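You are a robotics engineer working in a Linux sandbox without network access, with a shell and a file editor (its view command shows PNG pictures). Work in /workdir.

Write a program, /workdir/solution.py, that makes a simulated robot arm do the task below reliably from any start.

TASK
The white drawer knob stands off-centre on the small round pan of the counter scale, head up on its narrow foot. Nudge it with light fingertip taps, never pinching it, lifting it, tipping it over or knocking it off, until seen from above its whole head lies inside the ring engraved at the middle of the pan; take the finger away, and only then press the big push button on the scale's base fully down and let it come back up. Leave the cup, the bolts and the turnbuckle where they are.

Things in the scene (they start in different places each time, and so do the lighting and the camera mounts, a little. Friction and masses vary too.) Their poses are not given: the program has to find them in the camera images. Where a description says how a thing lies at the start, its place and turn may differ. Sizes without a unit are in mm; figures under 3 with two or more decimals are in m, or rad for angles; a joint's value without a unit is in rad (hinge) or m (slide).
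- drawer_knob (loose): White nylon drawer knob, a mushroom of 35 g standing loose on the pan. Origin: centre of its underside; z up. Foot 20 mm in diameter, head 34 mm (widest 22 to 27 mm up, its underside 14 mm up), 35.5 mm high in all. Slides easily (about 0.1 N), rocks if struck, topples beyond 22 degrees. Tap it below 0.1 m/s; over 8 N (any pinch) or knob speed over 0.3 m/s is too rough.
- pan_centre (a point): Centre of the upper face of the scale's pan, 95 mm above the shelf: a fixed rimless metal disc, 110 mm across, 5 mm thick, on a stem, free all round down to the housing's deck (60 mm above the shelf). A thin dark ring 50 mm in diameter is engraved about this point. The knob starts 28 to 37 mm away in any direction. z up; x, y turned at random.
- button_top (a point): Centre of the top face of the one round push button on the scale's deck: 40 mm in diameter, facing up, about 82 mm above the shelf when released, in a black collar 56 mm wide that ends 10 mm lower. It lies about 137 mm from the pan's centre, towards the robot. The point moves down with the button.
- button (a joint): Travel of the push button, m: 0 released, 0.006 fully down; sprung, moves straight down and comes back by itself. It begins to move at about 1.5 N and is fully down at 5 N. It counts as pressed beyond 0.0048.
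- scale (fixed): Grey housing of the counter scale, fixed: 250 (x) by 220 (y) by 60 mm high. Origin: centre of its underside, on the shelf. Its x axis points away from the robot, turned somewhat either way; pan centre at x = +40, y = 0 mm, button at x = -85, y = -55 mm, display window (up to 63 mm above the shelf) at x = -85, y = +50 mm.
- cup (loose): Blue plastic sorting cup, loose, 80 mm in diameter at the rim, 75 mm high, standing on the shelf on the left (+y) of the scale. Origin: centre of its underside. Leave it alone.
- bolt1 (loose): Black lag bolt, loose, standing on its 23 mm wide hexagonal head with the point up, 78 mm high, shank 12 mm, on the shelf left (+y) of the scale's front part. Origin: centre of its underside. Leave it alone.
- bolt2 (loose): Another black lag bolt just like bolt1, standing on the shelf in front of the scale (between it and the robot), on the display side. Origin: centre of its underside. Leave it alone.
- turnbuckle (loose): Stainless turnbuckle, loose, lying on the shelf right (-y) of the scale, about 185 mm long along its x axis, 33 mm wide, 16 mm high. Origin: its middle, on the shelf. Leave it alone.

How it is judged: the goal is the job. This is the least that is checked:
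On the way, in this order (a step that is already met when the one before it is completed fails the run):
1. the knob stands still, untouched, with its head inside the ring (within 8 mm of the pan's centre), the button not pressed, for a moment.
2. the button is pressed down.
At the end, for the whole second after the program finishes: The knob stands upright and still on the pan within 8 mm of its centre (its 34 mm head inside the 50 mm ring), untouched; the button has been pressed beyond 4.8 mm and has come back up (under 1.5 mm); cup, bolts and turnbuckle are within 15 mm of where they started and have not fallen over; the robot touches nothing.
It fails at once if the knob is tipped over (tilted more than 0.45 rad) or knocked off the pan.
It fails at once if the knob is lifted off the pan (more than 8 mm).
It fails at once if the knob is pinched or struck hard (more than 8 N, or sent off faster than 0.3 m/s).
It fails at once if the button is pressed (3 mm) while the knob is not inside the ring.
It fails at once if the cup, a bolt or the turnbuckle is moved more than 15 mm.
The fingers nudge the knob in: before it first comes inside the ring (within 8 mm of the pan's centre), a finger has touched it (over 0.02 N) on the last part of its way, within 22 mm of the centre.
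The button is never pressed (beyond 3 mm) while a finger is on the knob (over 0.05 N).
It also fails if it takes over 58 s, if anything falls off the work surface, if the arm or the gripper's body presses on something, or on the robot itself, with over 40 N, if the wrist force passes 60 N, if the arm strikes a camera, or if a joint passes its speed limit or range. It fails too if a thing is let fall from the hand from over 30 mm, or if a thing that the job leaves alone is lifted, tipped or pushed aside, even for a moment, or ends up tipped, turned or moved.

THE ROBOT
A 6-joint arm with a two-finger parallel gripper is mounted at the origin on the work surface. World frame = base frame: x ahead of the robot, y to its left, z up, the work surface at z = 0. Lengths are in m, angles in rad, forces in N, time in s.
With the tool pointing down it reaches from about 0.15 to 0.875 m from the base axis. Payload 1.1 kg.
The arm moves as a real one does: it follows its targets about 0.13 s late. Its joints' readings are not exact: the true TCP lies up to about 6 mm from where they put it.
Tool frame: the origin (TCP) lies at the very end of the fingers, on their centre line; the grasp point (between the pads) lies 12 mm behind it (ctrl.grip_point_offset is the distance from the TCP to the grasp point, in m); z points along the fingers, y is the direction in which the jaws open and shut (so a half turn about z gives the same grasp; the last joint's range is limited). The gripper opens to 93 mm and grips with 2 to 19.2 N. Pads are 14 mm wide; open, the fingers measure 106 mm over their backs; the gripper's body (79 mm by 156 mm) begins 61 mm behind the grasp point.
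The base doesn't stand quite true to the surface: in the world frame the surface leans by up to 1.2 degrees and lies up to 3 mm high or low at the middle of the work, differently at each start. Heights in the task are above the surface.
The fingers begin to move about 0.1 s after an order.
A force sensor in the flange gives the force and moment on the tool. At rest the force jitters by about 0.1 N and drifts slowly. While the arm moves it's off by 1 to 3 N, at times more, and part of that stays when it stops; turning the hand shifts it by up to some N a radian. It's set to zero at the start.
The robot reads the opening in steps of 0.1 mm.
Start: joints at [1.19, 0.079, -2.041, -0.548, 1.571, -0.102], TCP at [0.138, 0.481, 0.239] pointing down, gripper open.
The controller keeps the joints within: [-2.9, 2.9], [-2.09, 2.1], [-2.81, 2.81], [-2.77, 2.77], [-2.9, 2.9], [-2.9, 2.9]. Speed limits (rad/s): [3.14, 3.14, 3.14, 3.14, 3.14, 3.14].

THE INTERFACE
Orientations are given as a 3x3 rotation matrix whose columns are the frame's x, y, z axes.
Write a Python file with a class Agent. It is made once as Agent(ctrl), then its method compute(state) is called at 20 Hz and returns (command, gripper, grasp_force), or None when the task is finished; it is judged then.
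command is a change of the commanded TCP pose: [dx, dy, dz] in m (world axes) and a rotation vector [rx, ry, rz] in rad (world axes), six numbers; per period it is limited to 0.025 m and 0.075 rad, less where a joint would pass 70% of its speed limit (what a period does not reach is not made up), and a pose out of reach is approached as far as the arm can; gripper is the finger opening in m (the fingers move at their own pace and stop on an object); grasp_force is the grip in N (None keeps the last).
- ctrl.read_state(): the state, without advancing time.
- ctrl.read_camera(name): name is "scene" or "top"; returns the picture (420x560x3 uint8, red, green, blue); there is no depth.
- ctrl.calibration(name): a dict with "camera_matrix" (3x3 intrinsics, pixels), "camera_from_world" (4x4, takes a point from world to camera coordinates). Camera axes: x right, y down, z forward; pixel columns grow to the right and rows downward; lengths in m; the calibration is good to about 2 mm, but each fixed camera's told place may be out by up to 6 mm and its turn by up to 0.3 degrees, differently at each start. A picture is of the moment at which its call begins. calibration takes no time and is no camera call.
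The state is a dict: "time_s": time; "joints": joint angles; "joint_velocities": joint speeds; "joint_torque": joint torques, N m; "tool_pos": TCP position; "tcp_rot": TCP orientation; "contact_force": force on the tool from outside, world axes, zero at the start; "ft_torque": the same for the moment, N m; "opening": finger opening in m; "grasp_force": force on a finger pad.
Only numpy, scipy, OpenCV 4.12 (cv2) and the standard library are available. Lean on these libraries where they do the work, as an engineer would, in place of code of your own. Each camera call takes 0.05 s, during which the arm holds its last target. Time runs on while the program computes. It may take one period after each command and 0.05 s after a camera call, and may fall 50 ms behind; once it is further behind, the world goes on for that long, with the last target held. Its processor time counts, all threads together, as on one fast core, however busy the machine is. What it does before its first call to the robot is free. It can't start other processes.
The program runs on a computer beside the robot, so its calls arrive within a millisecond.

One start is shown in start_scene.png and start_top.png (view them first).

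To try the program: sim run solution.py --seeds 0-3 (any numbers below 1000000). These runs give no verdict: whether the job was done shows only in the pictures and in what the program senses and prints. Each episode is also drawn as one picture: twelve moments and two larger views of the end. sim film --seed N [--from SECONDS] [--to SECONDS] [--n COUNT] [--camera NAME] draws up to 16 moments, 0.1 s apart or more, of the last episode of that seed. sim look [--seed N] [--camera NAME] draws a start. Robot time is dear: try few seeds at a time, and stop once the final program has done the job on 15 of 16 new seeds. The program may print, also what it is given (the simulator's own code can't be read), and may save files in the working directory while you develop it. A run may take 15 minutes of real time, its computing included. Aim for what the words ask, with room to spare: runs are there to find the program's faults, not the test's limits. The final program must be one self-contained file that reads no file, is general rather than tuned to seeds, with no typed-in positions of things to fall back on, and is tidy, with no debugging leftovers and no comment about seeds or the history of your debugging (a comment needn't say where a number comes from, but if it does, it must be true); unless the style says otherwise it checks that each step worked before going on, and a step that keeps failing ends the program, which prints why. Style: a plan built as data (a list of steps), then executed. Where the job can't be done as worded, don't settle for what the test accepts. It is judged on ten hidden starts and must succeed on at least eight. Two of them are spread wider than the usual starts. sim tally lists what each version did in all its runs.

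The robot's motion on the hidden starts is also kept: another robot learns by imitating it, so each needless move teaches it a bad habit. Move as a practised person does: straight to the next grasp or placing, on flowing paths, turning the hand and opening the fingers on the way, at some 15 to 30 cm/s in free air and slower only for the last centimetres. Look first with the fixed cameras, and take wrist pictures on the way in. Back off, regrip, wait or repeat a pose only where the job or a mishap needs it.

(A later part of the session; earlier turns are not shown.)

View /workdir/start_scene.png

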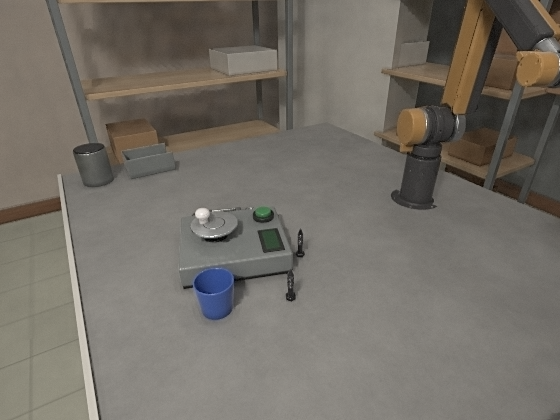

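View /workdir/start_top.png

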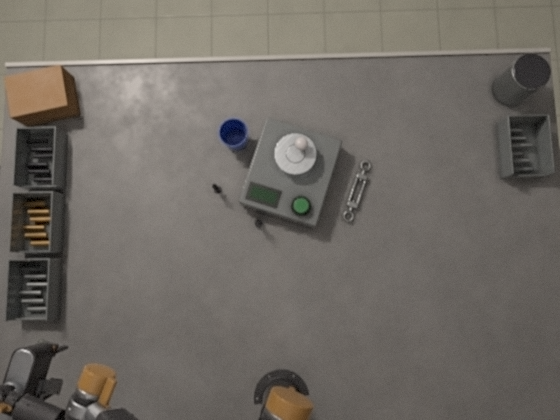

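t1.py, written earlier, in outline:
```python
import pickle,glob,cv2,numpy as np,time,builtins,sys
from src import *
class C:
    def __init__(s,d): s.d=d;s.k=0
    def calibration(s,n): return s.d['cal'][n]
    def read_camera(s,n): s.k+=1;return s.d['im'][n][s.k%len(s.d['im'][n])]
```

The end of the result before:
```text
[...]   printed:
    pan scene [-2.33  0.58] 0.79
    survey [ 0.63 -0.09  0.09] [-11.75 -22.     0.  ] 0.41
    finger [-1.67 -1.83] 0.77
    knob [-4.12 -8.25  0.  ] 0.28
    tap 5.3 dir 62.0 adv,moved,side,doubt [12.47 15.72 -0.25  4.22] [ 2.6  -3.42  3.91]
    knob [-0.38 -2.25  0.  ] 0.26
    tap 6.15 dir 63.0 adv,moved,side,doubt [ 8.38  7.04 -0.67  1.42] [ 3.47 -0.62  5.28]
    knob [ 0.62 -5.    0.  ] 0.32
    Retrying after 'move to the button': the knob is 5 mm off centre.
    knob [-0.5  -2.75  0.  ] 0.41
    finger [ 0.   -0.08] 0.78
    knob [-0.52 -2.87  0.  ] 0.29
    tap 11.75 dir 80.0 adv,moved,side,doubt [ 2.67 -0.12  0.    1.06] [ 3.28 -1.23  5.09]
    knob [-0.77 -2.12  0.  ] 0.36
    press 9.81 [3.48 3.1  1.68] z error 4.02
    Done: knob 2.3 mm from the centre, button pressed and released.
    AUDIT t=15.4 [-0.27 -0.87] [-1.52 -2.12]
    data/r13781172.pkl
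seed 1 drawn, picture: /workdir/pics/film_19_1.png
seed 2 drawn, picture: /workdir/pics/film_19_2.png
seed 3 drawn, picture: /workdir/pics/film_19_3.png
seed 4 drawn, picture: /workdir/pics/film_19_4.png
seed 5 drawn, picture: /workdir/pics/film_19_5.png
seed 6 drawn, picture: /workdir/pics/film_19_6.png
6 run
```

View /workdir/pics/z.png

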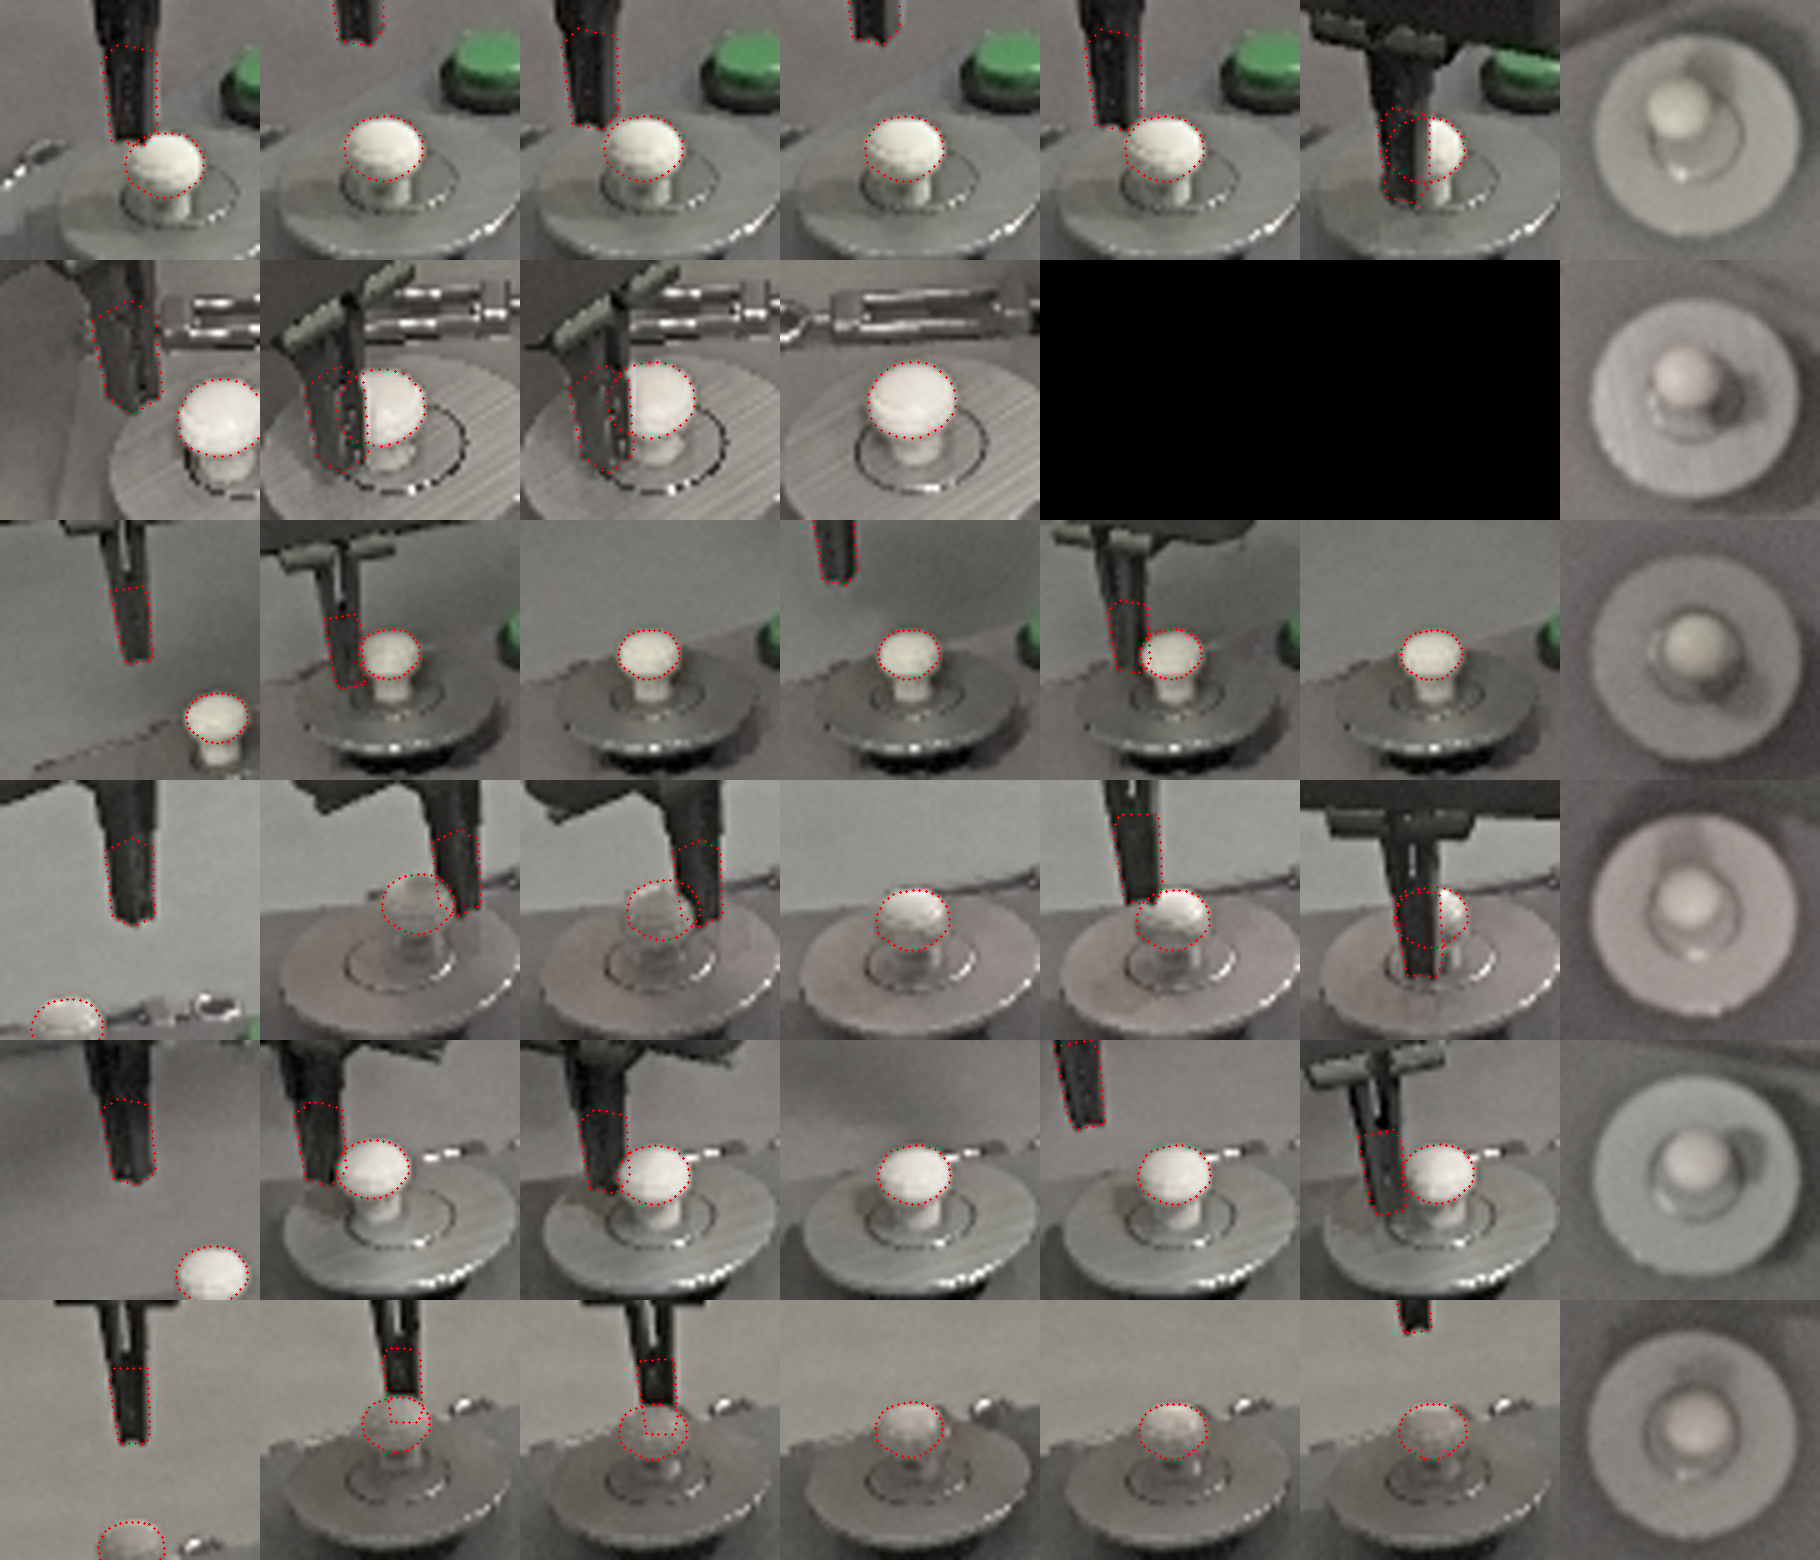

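```bash
cd /workdir; cat > t5.py <<'E'
from t1 import *
O=[]
for f in sys.argv[1:]:
    R=pickle.load(open(f,'rb'));c=C(R);sc=Camera(c,'scene');sc.place=R['place']['scene'];pan=R['pan'];print(f)
    T=np.array([s['time_s'] for s,t in R['trace']]);b0=R['snaps'][0][2]
    tg=np.array([t for s,t in R['trace']]);P=np.array([s['tool_pos'] for s,t in R['trace']])
    print('static',[(P[i]-tg[i])*1e3 for i in range(8,len(T)-1) if np.allclose(tg[i],tg[i-8],atol=1e-7,rtol=0) and not np.allclose(tg[i],tg[i+1],atol=1e-7,rtol=0)])
    for i,k,b in R['snaps']:
        n,st,im=R['pics'][i];R['im']={'scene':[im]};sc.capture();tip=st['tool_pos']+b0
        p,s=locate_fingertip(sc,tip,st['tcp_rot'],5)
        print('  %.1f'%st['time_s'],(tip-pan)*1e3,(p-sc.project(tip))*np.linalg.norm(tip-sc.place)/.36,'%.2f'%s)
        if f[-7:-4] in('702','172') and len(O)<16 and np.linalg.norm(tip[2]-pan[2]-.068)>.01:
            O.append(crop(np.clip((im.astype(int)-50)*2.2,0,255).astype(np.uint8),sc,k+.02*UP,[],r=18,z=11))
O+=[O[0]*0]*(16-len(O))
cv2.imwrite('pics/z.png',np.vstack([np.hstack(O[i:i+4]) for i in range(0,16,4)]))
E
python3 t5.py data/r88729849.pkl $(grep -o 'data/r.*pkl' log)
```

View /workdir/pics/z.png

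```text
data/r88729849.pkl
static []
  3.5 [30.82 58.3  66.38] [ 0.   -0.19] 0.69
  5.2 [18.86 34.54 13.27] [-0.41  0.41] 0.65
  6.2 [14.43 26.71 10.75] [-0.42  1.04] 0.62
  7.1 [ 7.64 18.48 10.59] [-0.21  0.21] 0.66
  8.9 [-136.98   -1.32   -2.81] [-0.22 -0.45] 0.60
data/r13767846.pkl
static [array([0.24, 0.64, 0.76]), array([0.25, 0.64, 0.76]), array([0.24, 0.61, 0.75]), array([0.25, 0.62, 0.8 ])]
  3.2 [32.38 38.47 63.9 ] [0. 0.] 0.70
  6.5 [21.04 21.28 90.11] [ 0.33 -0.17] 0.66
  7.2 [38.43 33.6  63.15] [ 0.   -0.33] 0.70
  10.6 [22.23 19.64 90.11] [ 0.33 -0.33] 0.68
  11.3 [37.51 34.67 63.05] [ 0.   -0.17] 0.71
  13.5 [22.17 20.32 14.17] [-0.35  1.94] 0.61
data/r13767048.pkl
static []
  3.2 [46.36 17.03 62.12] [-0.15  0.  ] 0.56
  4.8 [25.89  8.65 14.27] [-0.32  0.64] 0.56
  5.7 [22.    3.71  9.6 ] [-0.16  2.58] 0.56
  7.6 [-139.19   -4.14   -5.45] [-0.71  2.29] 0.55
data/r13771934.pkl
static [array([0.27, 0.62, 0.74]), array([0.25, 0.6 , 0.78]), array([0.25, 0.6 , 0.77]), array([0.24, 0.59, 0.77])]
  3.7 [46.23 -7.71 68.56] [-0.22 -0.44] 0.67
  5.7 [25.15 -3.23 14.32] [-0.23 -0.46] 0.55
  9.6 [-123.23  -63.16   94.43] [ 0.   -0.49] 0.67
  10.8 [ 24.4  -31.87  63.84] [ 0.   -0.23] 0.69
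  12.2 [ 16.14 -19.18  13.53] [ -1.39 -11.12] 0.55
  16.1 [-124.48  -61.8    94.43] [ 0.49 -0.49] 0.67
  17.4 [ 24.75 -26.45  62.87] [ 0.   -0.68] 0.69
  18.7 [ 15.45 -16.27  13.14] [-1.39 -9.02] 0.55
  21.2 [-124.33  -62.7    -1.29] [-0.25 -0.76] 0.69
data/r13772702.pkl
static [array([0.26, 0.63, 0.82]), array([0.26, 0.59, 0.83]), array([0.26, 0.63, 0.81]), array([0.25, 0.64, 0.81])]
  3.2 [-64.84 -17.41  67.92] [ 0.   -0.39] 0.78
  4.8 [-35.55  -9.65  13.24] [-0.6  -9.13] 0.63
  5.8 [-24.11  -4.87  13.61] [ -1.57 -10.43] 0.63
  8.4 [-20.78  -4.1   94.08] [ 0.   -0.19] 0.79
  9.5 [26.15 39.08 65.63] [0.   0.18] 0.77
  11.1 [16.09 25.24 16.24] [-1.51  0.19] 0.66
  15.1 [-134.43   -2.4    94.02] [0.78 0.  ] 0.78
  16.4 [25.91 34.79 65.1 ] [-0.18  0.36] 0.76
  19.6 [16.65 22.45 94.09] [0.18 0.18] 0.75
  20.3 [21.95 40.12 67.36] [0.   0.36] 0.78
data/r13783118.pkl
static [array([0.27, 0.6 , 0.74]), array([0.25, 0.62, 0.76]), array([0.29, 0.62, 0.71]), array([0.26, 0.6 , 0.76]), array([0.25, 0.6 , 0.76])]
  3.8 [ 43.06 -51.48  68.48] [-0.2 -0.2] 0.72
  6.0 [ 26.33 -28.33  14.3 ] [-0.2  0. ] 0.64
  6.9 [ 17.68 -20.04  12.77] [ -1.01 -10.15] 0.60
  10.9 [-133.23  -30.67   94.42] [ 0.   -0.41] 0.70
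  12.2 [36.84 -2.94 62.44] [0.   0.39] 0.73
  13.8 [23.24 -2.41 13.04] [-0.4  0.4] 0.57
  17.8 [-133.49  -30.81   94.4 ] [ 0.41 -0.61] 0.75
  18.9 [-40.09   2.67  62.48] [0.2 0.2] 0.72
  20.3 [-24.82   1.16  11.61] [-0.4  0.4] 0.67
data/r13781172.pkl
static []
  3.6 [-29.68 -56.52  67.24] [-0.22 -0.22] 0.77
  5.2 [-17.3  -32.39  13.38] [ -1.31 -13.71] 0.78
  6.1 [-12.06 -25.26  12.06] [ -1.08 -14.48] 0.79
  7.9 [-130.29  -43.4    -1.22] [-0.23  2.06] 0.66
  9.3 [-130.38  -43.44   93.16] [0.88 0.  ] 0.76
  10.4 [ -9.19 -42.71  62.56] [ 0.   -0.21] 0.78
  11.7 [ -4.99 -26.2   12.3 ] [ -1.94 -13.39] 0.79
  13.6 [-129.78  -40.79   -1.32] [-0.46  0.46] 0.71
```

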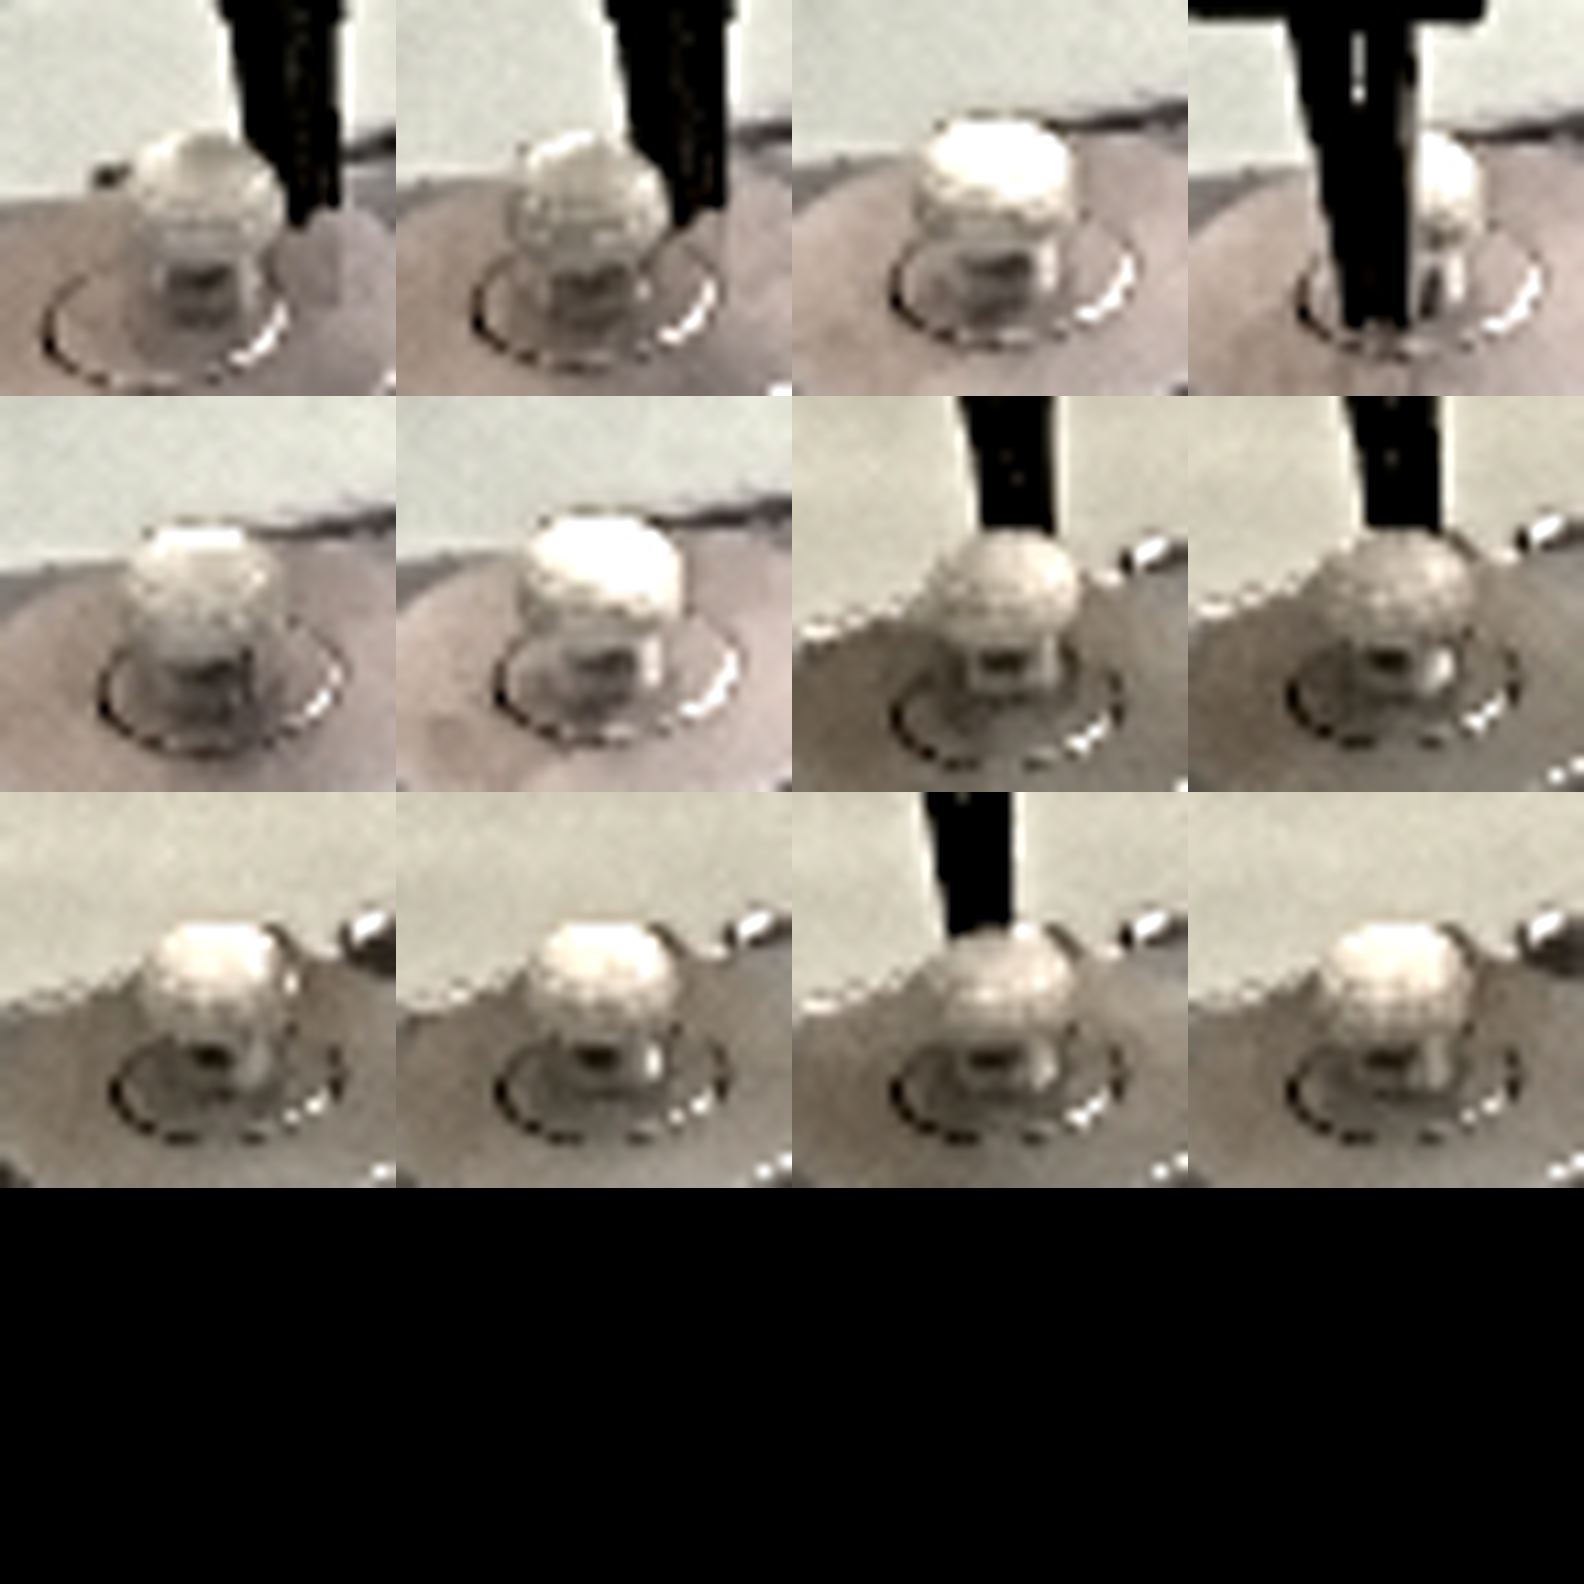

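```bash
cd /workdir; cat > t6.py <<'E'
from t1 import *
builtins.LOG=lambda *a:0
def slopes(im,col):
    f=np.log(im.astype(np.float32)+60);g=f@np.float32([.299,.587,.114])
    ch=[g]+([cv2.GaussianBlur(x,(0,0),.7)*col for x in(f[...,0]-f[...,1],f[...,2]-f[...,1])] if col else [])
    return [gradient(x) for x in ch]
def fit(sc,im,bg,k0,guess,tip,rot,front,usebg,dark,col,knee):
    G=slopes(im,col);B=slopes(bg,col)
    m=np.zeros(im.shape[:2],np.uint8);cv2.fillConvexPoly(m,sc.hull(head_points(k0)).round().astype(int),1);m=cv2.dilate(m,np.ones((5,5)))
    for b in B:b[m>0]=0
    for rad in(.012,.004):
        px,n=sc.outline(head_points(guess))
        if not front or (tip-guess)@unit((sc.place-guess)*(1,1,0))>-.005:
            h=sc.hull(finger_points(tip,rot,.07));c=[cv2.pointPolygonTest(h,tuple(map(float,p)),True)<-1.5 for p in px];px,n=px[c],n[c]
        head=guess+.025*UP
        def score(o):
            P=px+(sc.project(head+np.pad(o,((0,0),(0,1))))-sc.project(head))[:,None]
            S=np.array([sample(g,P) for g in G]);a=(S*n).sum(-1);t=S[...,0]*n[:,1]-S[...,1]*n[:,0]
            A=np.linalg.norm(a,axis=0)
            if usebg:A=np.minimum(A,usebg*np.linalg.norm(a-(np.array([sample(g,P) for g in B])*n).sum(-1),axis=0))
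            return np.mean(soften(np.maximum(A-.5*np.linalg.norm(t,axis=0),0),knee)*np.where(a[0]<0,1,dark),1)
        o,s=search(score,rad,.0015);guess=guess+np.append(o,0)
    return guess,s
V=[(0,0,.2,0,.1),(1,0,.2,0,.1),(1,1,.2,0,.1),(1,1,.7,0,.1),(1,1,.7,0,.04),(1,1,.7,2,.1),(1,1,.7,2,.04)]
for f in sorted(glob.glob('data/r*')):
    R=pickle.load(open(f,'rb'));c=C(R);M={n:Camera(c,n) for n in R['cal']}
    for n in M:M[n].place=R['place'][n]
    sc=M['scene'];pan=R['pan'];R['im']={'top':[p[2] for p in R['pics'][-4:-1]],'scene':[R['pics'][-1][2]]}
    M['top'].capture(3);sc.capture();print(f,'final',(locate_knob(list(M.values()),R['snaps'][-1][1],.008)[0]-pan)*1e3,'start drift',(R['trace'][1][0]['tool_pos']-R['trace'][0][0]['tool_pos'])*1e3,R['trace'][0][0]['tool_pos']*1e3)
    for i,k,b in R['snaps']:
        n,st,im=R['pics'][i];tip=st['tool_pos']+b
        print('%5.1f z%3.0f'%(st['time_s'],(tip-pan)[2]*1e3),*['|%5.1f %5.1f %.2f'%(*(g-pan)[:2]*1e3,s) for g,s in[fit(sc,im,R['pics'][2][2],R['snaps'][0][1],k,tip,st['tcp_rot'],*v) for v in V]])
E
python3 t6.py
```

```text
data/r13767048.pkl final [2.22 0.67 0.  ] start drift [0.02 0.01 0.01] [137.51 480.54 238.11]
  3.2 z 62 | 11.0   3.5 0.65 | 11.0   3.5 0.65 | 11.0   3.5 0.65 | 11.0   3.5 0.65 | 11.0   3.5 0.82 | 11.0   3.5 0.65 | 11.0   3.5 0.82
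  4.8 z 14 |  7.2   2.4 0.65 |  7.2   2.4 0.65 |  7.2   2.4 0.65 |  7.2   2.4 0.65 |  7.2   2.4 0.82 |  7.2   2.4 0.65 |  7.2   2.4 0.82
  5.7 z 14 |  2.2   0.7 0.62 |  2.2   0.7 0.62 |  2.2   0.7 0.61 |  2.2   0.7 0.61 |  2.2   0.7 0.80 |  2.2   0.7 0.61 |  2.2   0.7 0.80
  7.6 z -0 |  2.0   0.9 0.64 |  2.0   0.9 0.64 |  2.0   0.9 0.63 |  2.0   0.9 0.63 |  2.0   0.9 0.81 |  2.0   0.9 0.63 |  2.0   0.9 0.81
data/r13767846.pkl final [8.12 8.08 0.  ] start drift [ 0.01 -0.    0.14] [137.33 480.11 237.73]
  3.2 z 64 | 10.0   7.8 0.45 | 10.0   7.8 0.45 | 10.0   7.8 0.45 | 10.0   7.8 0.45 |  9.7   7.5 0.61 | 10.0   7.8 0.45 | 10.0   7.5 0.61
  6.5 z 90 |  9.5   8.2 0.50 |  9.5   8.2 0.50 |  9.5   8.2 0.50 |  9.5   8.2 0.50 |  8.2   8.0 0.67 |  9.5   8.2 0.51 |  9.5   7.8 0.68
  7.2 z 63 | 10.0   7.8 0.47 | 10.0   7.8 0.47 | 10.0   7.8 0.47 | 10.0   7.8 0.47 |  9.7   7.5 0.63 | 10.0   7.8 0.47 |  9.7   7.5 0.64
 10.6 z 90 |  9.2   8.5 0.53 |  9.2   8.5 0.53 |  9.2   8.5 0.53 |  9.2   9.8 0.53 |  9.0   7.2 0.72 |  9.2   9.8 0.54 |  9.0   7.2 0.72
 11.3 z 63 |  9.2   7.5 0.50 |  9.2   7.5 0.50 |  9.2   7.5 0.50 |  9.2   9.8 0.50 |  8.0   7.0 0.67 |  9.2   9.8 0.50 |  8.0   7.0 0.67
 13.5 z 14 |  9.4   9.8 0.62 |  9.4   9.8 0.62 |  9.4   9.8 0.62 |  9.6  10.1 0.66 |  9.4   9.8 0.79 |  9.6  10.1 0.66 |  9.4   9.8 0.79
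data/r13771934.pkl final [-0.91  1.91  0.  ] start drift [ 0.   -0.    0.09] [137.35 480.11 237.77]
  3.7 z 69 |  8.2  -2.8 0.65 |  8.2  -2.8 0.65 |  8.2  -2.8 0.65 |  8.2  -2.8 0.65 |  8.2  -3.3 0.81 |  8.2  -2.8 0.65 |  8.2  -3.3 0.81
  5.7 z 14 |  1.3  -2.0 0.62 |  1.3  -2.0 0.62 |  1.3  -2.0 0.62 |  1.3  -2.0 0.62 |  1.3  -2.3 0.80 |  1.3  -2.0 0.62 |  1.3  -2.3 0.80
  9.6 z 95 |  1.5  -1.8 0.62 |  1.5  -1.8 0.62 |  1.5  -1.8 0.62 |  1.5  -1.8 0.62 |  1.2  -2.3 0.79 |  1.5  -1.8 0.62 |  1.2  -2.3 0.79
 10.8 z 64 |  1.2  -2.0 0.63 |  1.2  -2.0 0.63 |  1.2  -2.0 0.63 |  1.2  -2.0 0.63 |  1.0  -2.3 0.80 |  1.2  -2.0 0.63 |  1.0  -2.3 0.80
 12.2 z 14 |  0.4  -1.5 0.61 |  0.4  -1.0 0.66 |  0.4  -1.0 0.66 |  0.4  -1.0 0.66 |  0.2  -1.2 0.82 |  0.4  -1.0 0.66 |  0.2  -1.2 0.82
 16.1 z 95 |  0.5  -0.5 0.61 |  0.5  -0.5 0.61 |  0.5  -0.5 0.61 |  0.5  -0.5 0.61 |  0.2  -1.0 0.79 |  0.5  -0.5 0.61 |  0.2  -1.0 0.79
 17.4 z 64 |  0.2  -0.8 0.63 |  0.2  -0.8 0.63 |  0.2  -0.8 0.63 |  0.2  -0.8 0.63 |  0.0  -1.3 0.80 |  0.2  -0.8 0.63 |  0.0  -1.3 0.80
 18.7 z 14 | -0.7   1.2 0.61 | -0.9   1.9 0.65 | -0.7   1.7 0.65 | -0.7   1.7 0.65 | -1.2   1.2 0.82 | -0.9   1.9 0.65 | -1.2   1.2 0.82
 21.2 z -0 | -0.9   1.9 0.63 | -0.9   1.9 0.63 | -0.9   1.9 0.63 | -0.9   1.9 0.63 | -1.2   1.4 0.80 | -0.9   1.9 0.63 | -1.2   1.4 0.80
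data/r13772702.pkl final [2.5 2.  0. ] start drift [0.01 0.   0.14] [137.33 480.1  237.73]
  3.2 z 68 |-24.5  -7.7 0.34 |-24.5  -7.7 0.34 |-24.5  -7.7 0.34 |-24.5  -7.8 0.34 |-25.2  -7.8 0.50 |-24.5  -7.8 0.35 |-25.2  -7.8 0.51
  4.8 z 13 |-12.6  -3.2 0.22 |-12.6  -3.2 0.34 |-12.6  -3.2 0.31 |-12.6  -3.2 0.34 |-13.4  -3.8 0.48 |-12.6  -3.2 0.34 |-13.4  -3.8 0.48
  5.8 z 13 | -4.5  -1.1 0.24 | -0.8   1.6 0.32 | -0.5   1.6 0.30 | -0.3   1.6 0.31 | -0.3   0.9 0.44 | -0.0   2.1 0.32 | -0.0   2.1 0.45
  8.4 z 92 |  2.5   3.8 0.37 |  2.5   3.8 0.37 |  2.5   3.5 0.37 |  3.2   4.0 0.38 |  0.7   3.2 0.54 |  3.0   4.0 0.38 |  0.7   3.2 0.54
  9.5 z 63 |  2.7   3.2 0.35 |  2.7   3.2 0.35 |  3.0   3.2 0.35 |  3.5   4.0 0.40 |  4.0   4.5 0.54 |  3.5   4.0 0.40 |  3.5   3.8 0.54
 11.1 z 14 |  2.3   1.2 0.44 |  2.3   1.2 0.44 |  2.3   1.2 0.44 |  2.5   3.7 0.48 |  2.3   3.7 0.65 |  2.5   3.4 0.48 |  2.3   3.7 0.65
 15.1 z 92 |  2.0   2.5 0.33 |  2.0   2.5 0.33 |  1.8   2.7 0.32 |  1.8   2.7 0.32 |  1.8   2.7 0.49 |  1.8   2.7 0.32 |  1.8   2.7 0.50
 16.4 z 63 |  3.0   4.2 0.36 |  3.0   4.2 0.36 |  3.0   4.2 0.36 |  3.2   4.5 0.39 |  4.0   4.5 0.54 |  3.2   4.5 0.39 |  4.0   4.5 0.54
 19.6 z 92 |  1.8   3.2 0.38 |  1.8   3.2 0.38 |  2.5   3.8 0.38 |  3.0   3.8 0.39 |  0.5   3.5 0.54 |  3.0   3.8 0.39 |  0.8   3.5 0.54
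 20.3 z 65 |  2.5   3.8 0.33 |  2.5   3.8 0.33 |  2.8   3.8 0.33 |  2.8   3.8 0.36 |  3.8   4.5 0.50 |  2.8   3.8 0.36 |  3.3   4.2 0.50
data/r13781172.pkl final [-0.52 -1.12  0.  ] start drift [-0.    0.01  0.01] [137.51 480.53 238.12]
  3.6 z 67 |-12.0 -25.3 0.24 |-12.0 -25.3 0.24 |-12.0 -25.3 0.24 |-11.8 -25.5 0.27 |-11.8 -26.0 0.44 |-11.8 -25.5 0.27 |-11.8 -26.0 0.44
  5.2 z 13 | -4.1  -8.2 0.28 | -4.4  -8.5 0.37 | -4.6  -9.2 0.34 | -4.4  -9.2 0.37 | -4.1  -8.7 0.53 | -4.4  -9.2 0.37 | -4.1  -8.7 0.53
  6.1 z 13 | -0.4  -2.3 0.27 | -0.1  -1.8 0.37 | -0.1  -2.3 0.35 |  0.1  -2.3 0.37 |  0.1  -2.5 0.53 |  0.1  -2.3 0.37 |  0.1  -2.3 0.53
  7.9 z -0 |  0.6  -5.0 0.32 |  0.6  -5.0 0.32 | -1.1  -0.5 0.31 | -1.1  -0.5 0.31 | -1.1  -0.0 0.50 |  0.6  -5.0 0.31 | -1.1  -0.0 0.50
  9.3 z 94 | -0.5  -2.8 0.41 | -0.5  -2.8 0.41 | -0.5  -2.8 0.39 | -0.5  -2.8 0.39 | -0.5  -2.8 0.57 | -0.5  -2.8 0.39 | -0.5  -2.8 0.57
 10.4 z 64 |  0.3  -4.5 0.30 |  0.3  -4.5 0.30 |  0.5  -3.8 0.29 |  0.5  -3.8 0.30 |  0.5  -3.8 0.48 |  0.5  -3.8 0.30 |  0.5  -3.8 0.48
 11.7 z 13 | -0.5  -2.9 0.29 | -0.0  -0.4 0.33 | -0.3  -2.4 0.31 |  0.5  -1.9 0.32 | -0.3  -2.4 0.47 |  0.5  -1.9 0.33 |  0.2  -2.6 0.47
 13.6 z -0 | -0.8  -2.1 0.36 | -0.8  -2.1 0.36 | -0.8  -2.4 0.35 | -0.8  -2.4 0.35 | -0.8  -2.6 0.53 | -0.8  -2.4 0.35 | -0.8  -2.6 0.53
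data/r13783118.pkl final [0.23 0.22 0.  ] start drift [-0.   -0.01  0.08] [137.34 480.12 237.79]
  3.8 z 68 | 18.8 -21.8 0.58 | 18.8 -21.8 0.58 | 18.8 -21.8 0.58 | 18.8 -21.8 0.58 | 18.5 -22.0 0.77 | 18.8 -21.8 0.58 | 18.5 -22.0 0.77
  6.0 z 14 |  8.1  -8.6 0.62 |  8.1  -8.4 0.65 |  8.1  -8.4 0.64 |  8.1  -8.4 0.64 |  8.1  -8.4 0.81 |  8.1  -8.4 0.64 |  8.1  -8.4 0.81
  6.9 z 14 |  0.9  -0.1 0.58 |  0.9  -0.1 0.61 |  0.9   0.1 0.61 |  0.9   0.1 0.61 |  0.9  -0.1 0.79 |  0.9   0.1 0.61 |  0.9  -0.1 0.79
 10.9 z 96 |  0.5   0.0 0.59 |  0.5   0.0 0.59 |  0.5   0.0 0.59 |  0.5   0.0 0.59 |  0.5  -0.3 0.77 |  0.5   0.0 0.59 |  0.5  -0.3 0.77
 12.2 z 64 |  0.2   0.0 0.54 |  0.2   0.0 0.54 |  0.2   0.0 0.54 |  0.2   0.0 0.54 |  0.2   0.0 0.74 |  0.2   0.0 0.54 |  0.2   0.0 0.74
 13.8 z 14 | -1.3   0.0 0.61 | -1.3   0.0 0.61 | -1.0   0.0 0.60 | -1.0   0.0 0.60 | -1.0   0.0 0.79 | -1.0   0.0 0.60 | -1.0   0.0 0.79
 17.8 z 96 | -1.5   0.3 0.61 | -1.5   0.3 0.61 | -1.5   0.3 0.61 | -1.5   0.3 0.61 | -1.5   0.3 0.79 | -1.5   0.3 0.61 | -1.5   0.3 0.79
 18.9 z 64 | -1.5   0.3 0.59 | -1.5   0.3 0.59 | -1.5   0.3 0.59 | -1.5   0.3 0.59 | -1.5   0.3 0.78 | -1.5   0.3 0.59 | -1.5   0.3 0.78
 20.3 z 13 | -0.3  -0.5 0.60 | -0.3  -0.5 0.60 | -0.3  -0.5 0.60 | -0.3  -0.5 0.60 | -0.3  -0.8 0.79 | -0.3  -0.5 0.60 | -0.3  -0.8 0.79
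data/r88729849.pkl final [0.04 0.36 0.  ] start drift [-0.01 -0.01  0.08] [137.52 480.53 238.31]
  3.5 z 66 | 13.2  23.7 0.53 | 13.2  23.7 0.53 | 13.2  23.7 0.53 | 13.2  23.7 0.53 | 13.0  23.5 0.73 | 13.2  23.7 0.53 | 13.0  23.7 0.73
  5.2 z 13 |  8.6  17.0 0.62 |  8.6  17.0 0.62 |  8.6  17.0 0.62 |  8.6  17.0 0.62 |  8.4  16.8 0.79 |  8.6  17.0 0.62 |  8.4  16.8 0.79
  6.2 z 13 |  4.1  10.8 0.60 |  4.1  10.8 0.60 |  4.1  10.8 0.60 |  4.1  10.8 0.60 |  3.8  11.0 0.78 |  4.1  10.8 0.60 |  3.8  10.8 0.78
  7.1 z 13 |  0.3  -0.1 0.50 |  0.3  -0.1 0.50 |  0.3  -0.1 0.50 |  0.3  -0.1 0.50 |  0.0  -1.1 0.69 |  0.3  -0.1 0.50 |  0.0  -1.1 0.69
  8.9 z -0 | -0.2  -0.1 0.56 | -0.2  -0.1 0.56 | -0.2  -0.1 0.56 | -0.2  -0.1 0.56 | -0.5  -1.9 0.74 | -0.2  -0.1 0.56 | -0.5  -1.9 0.74
```

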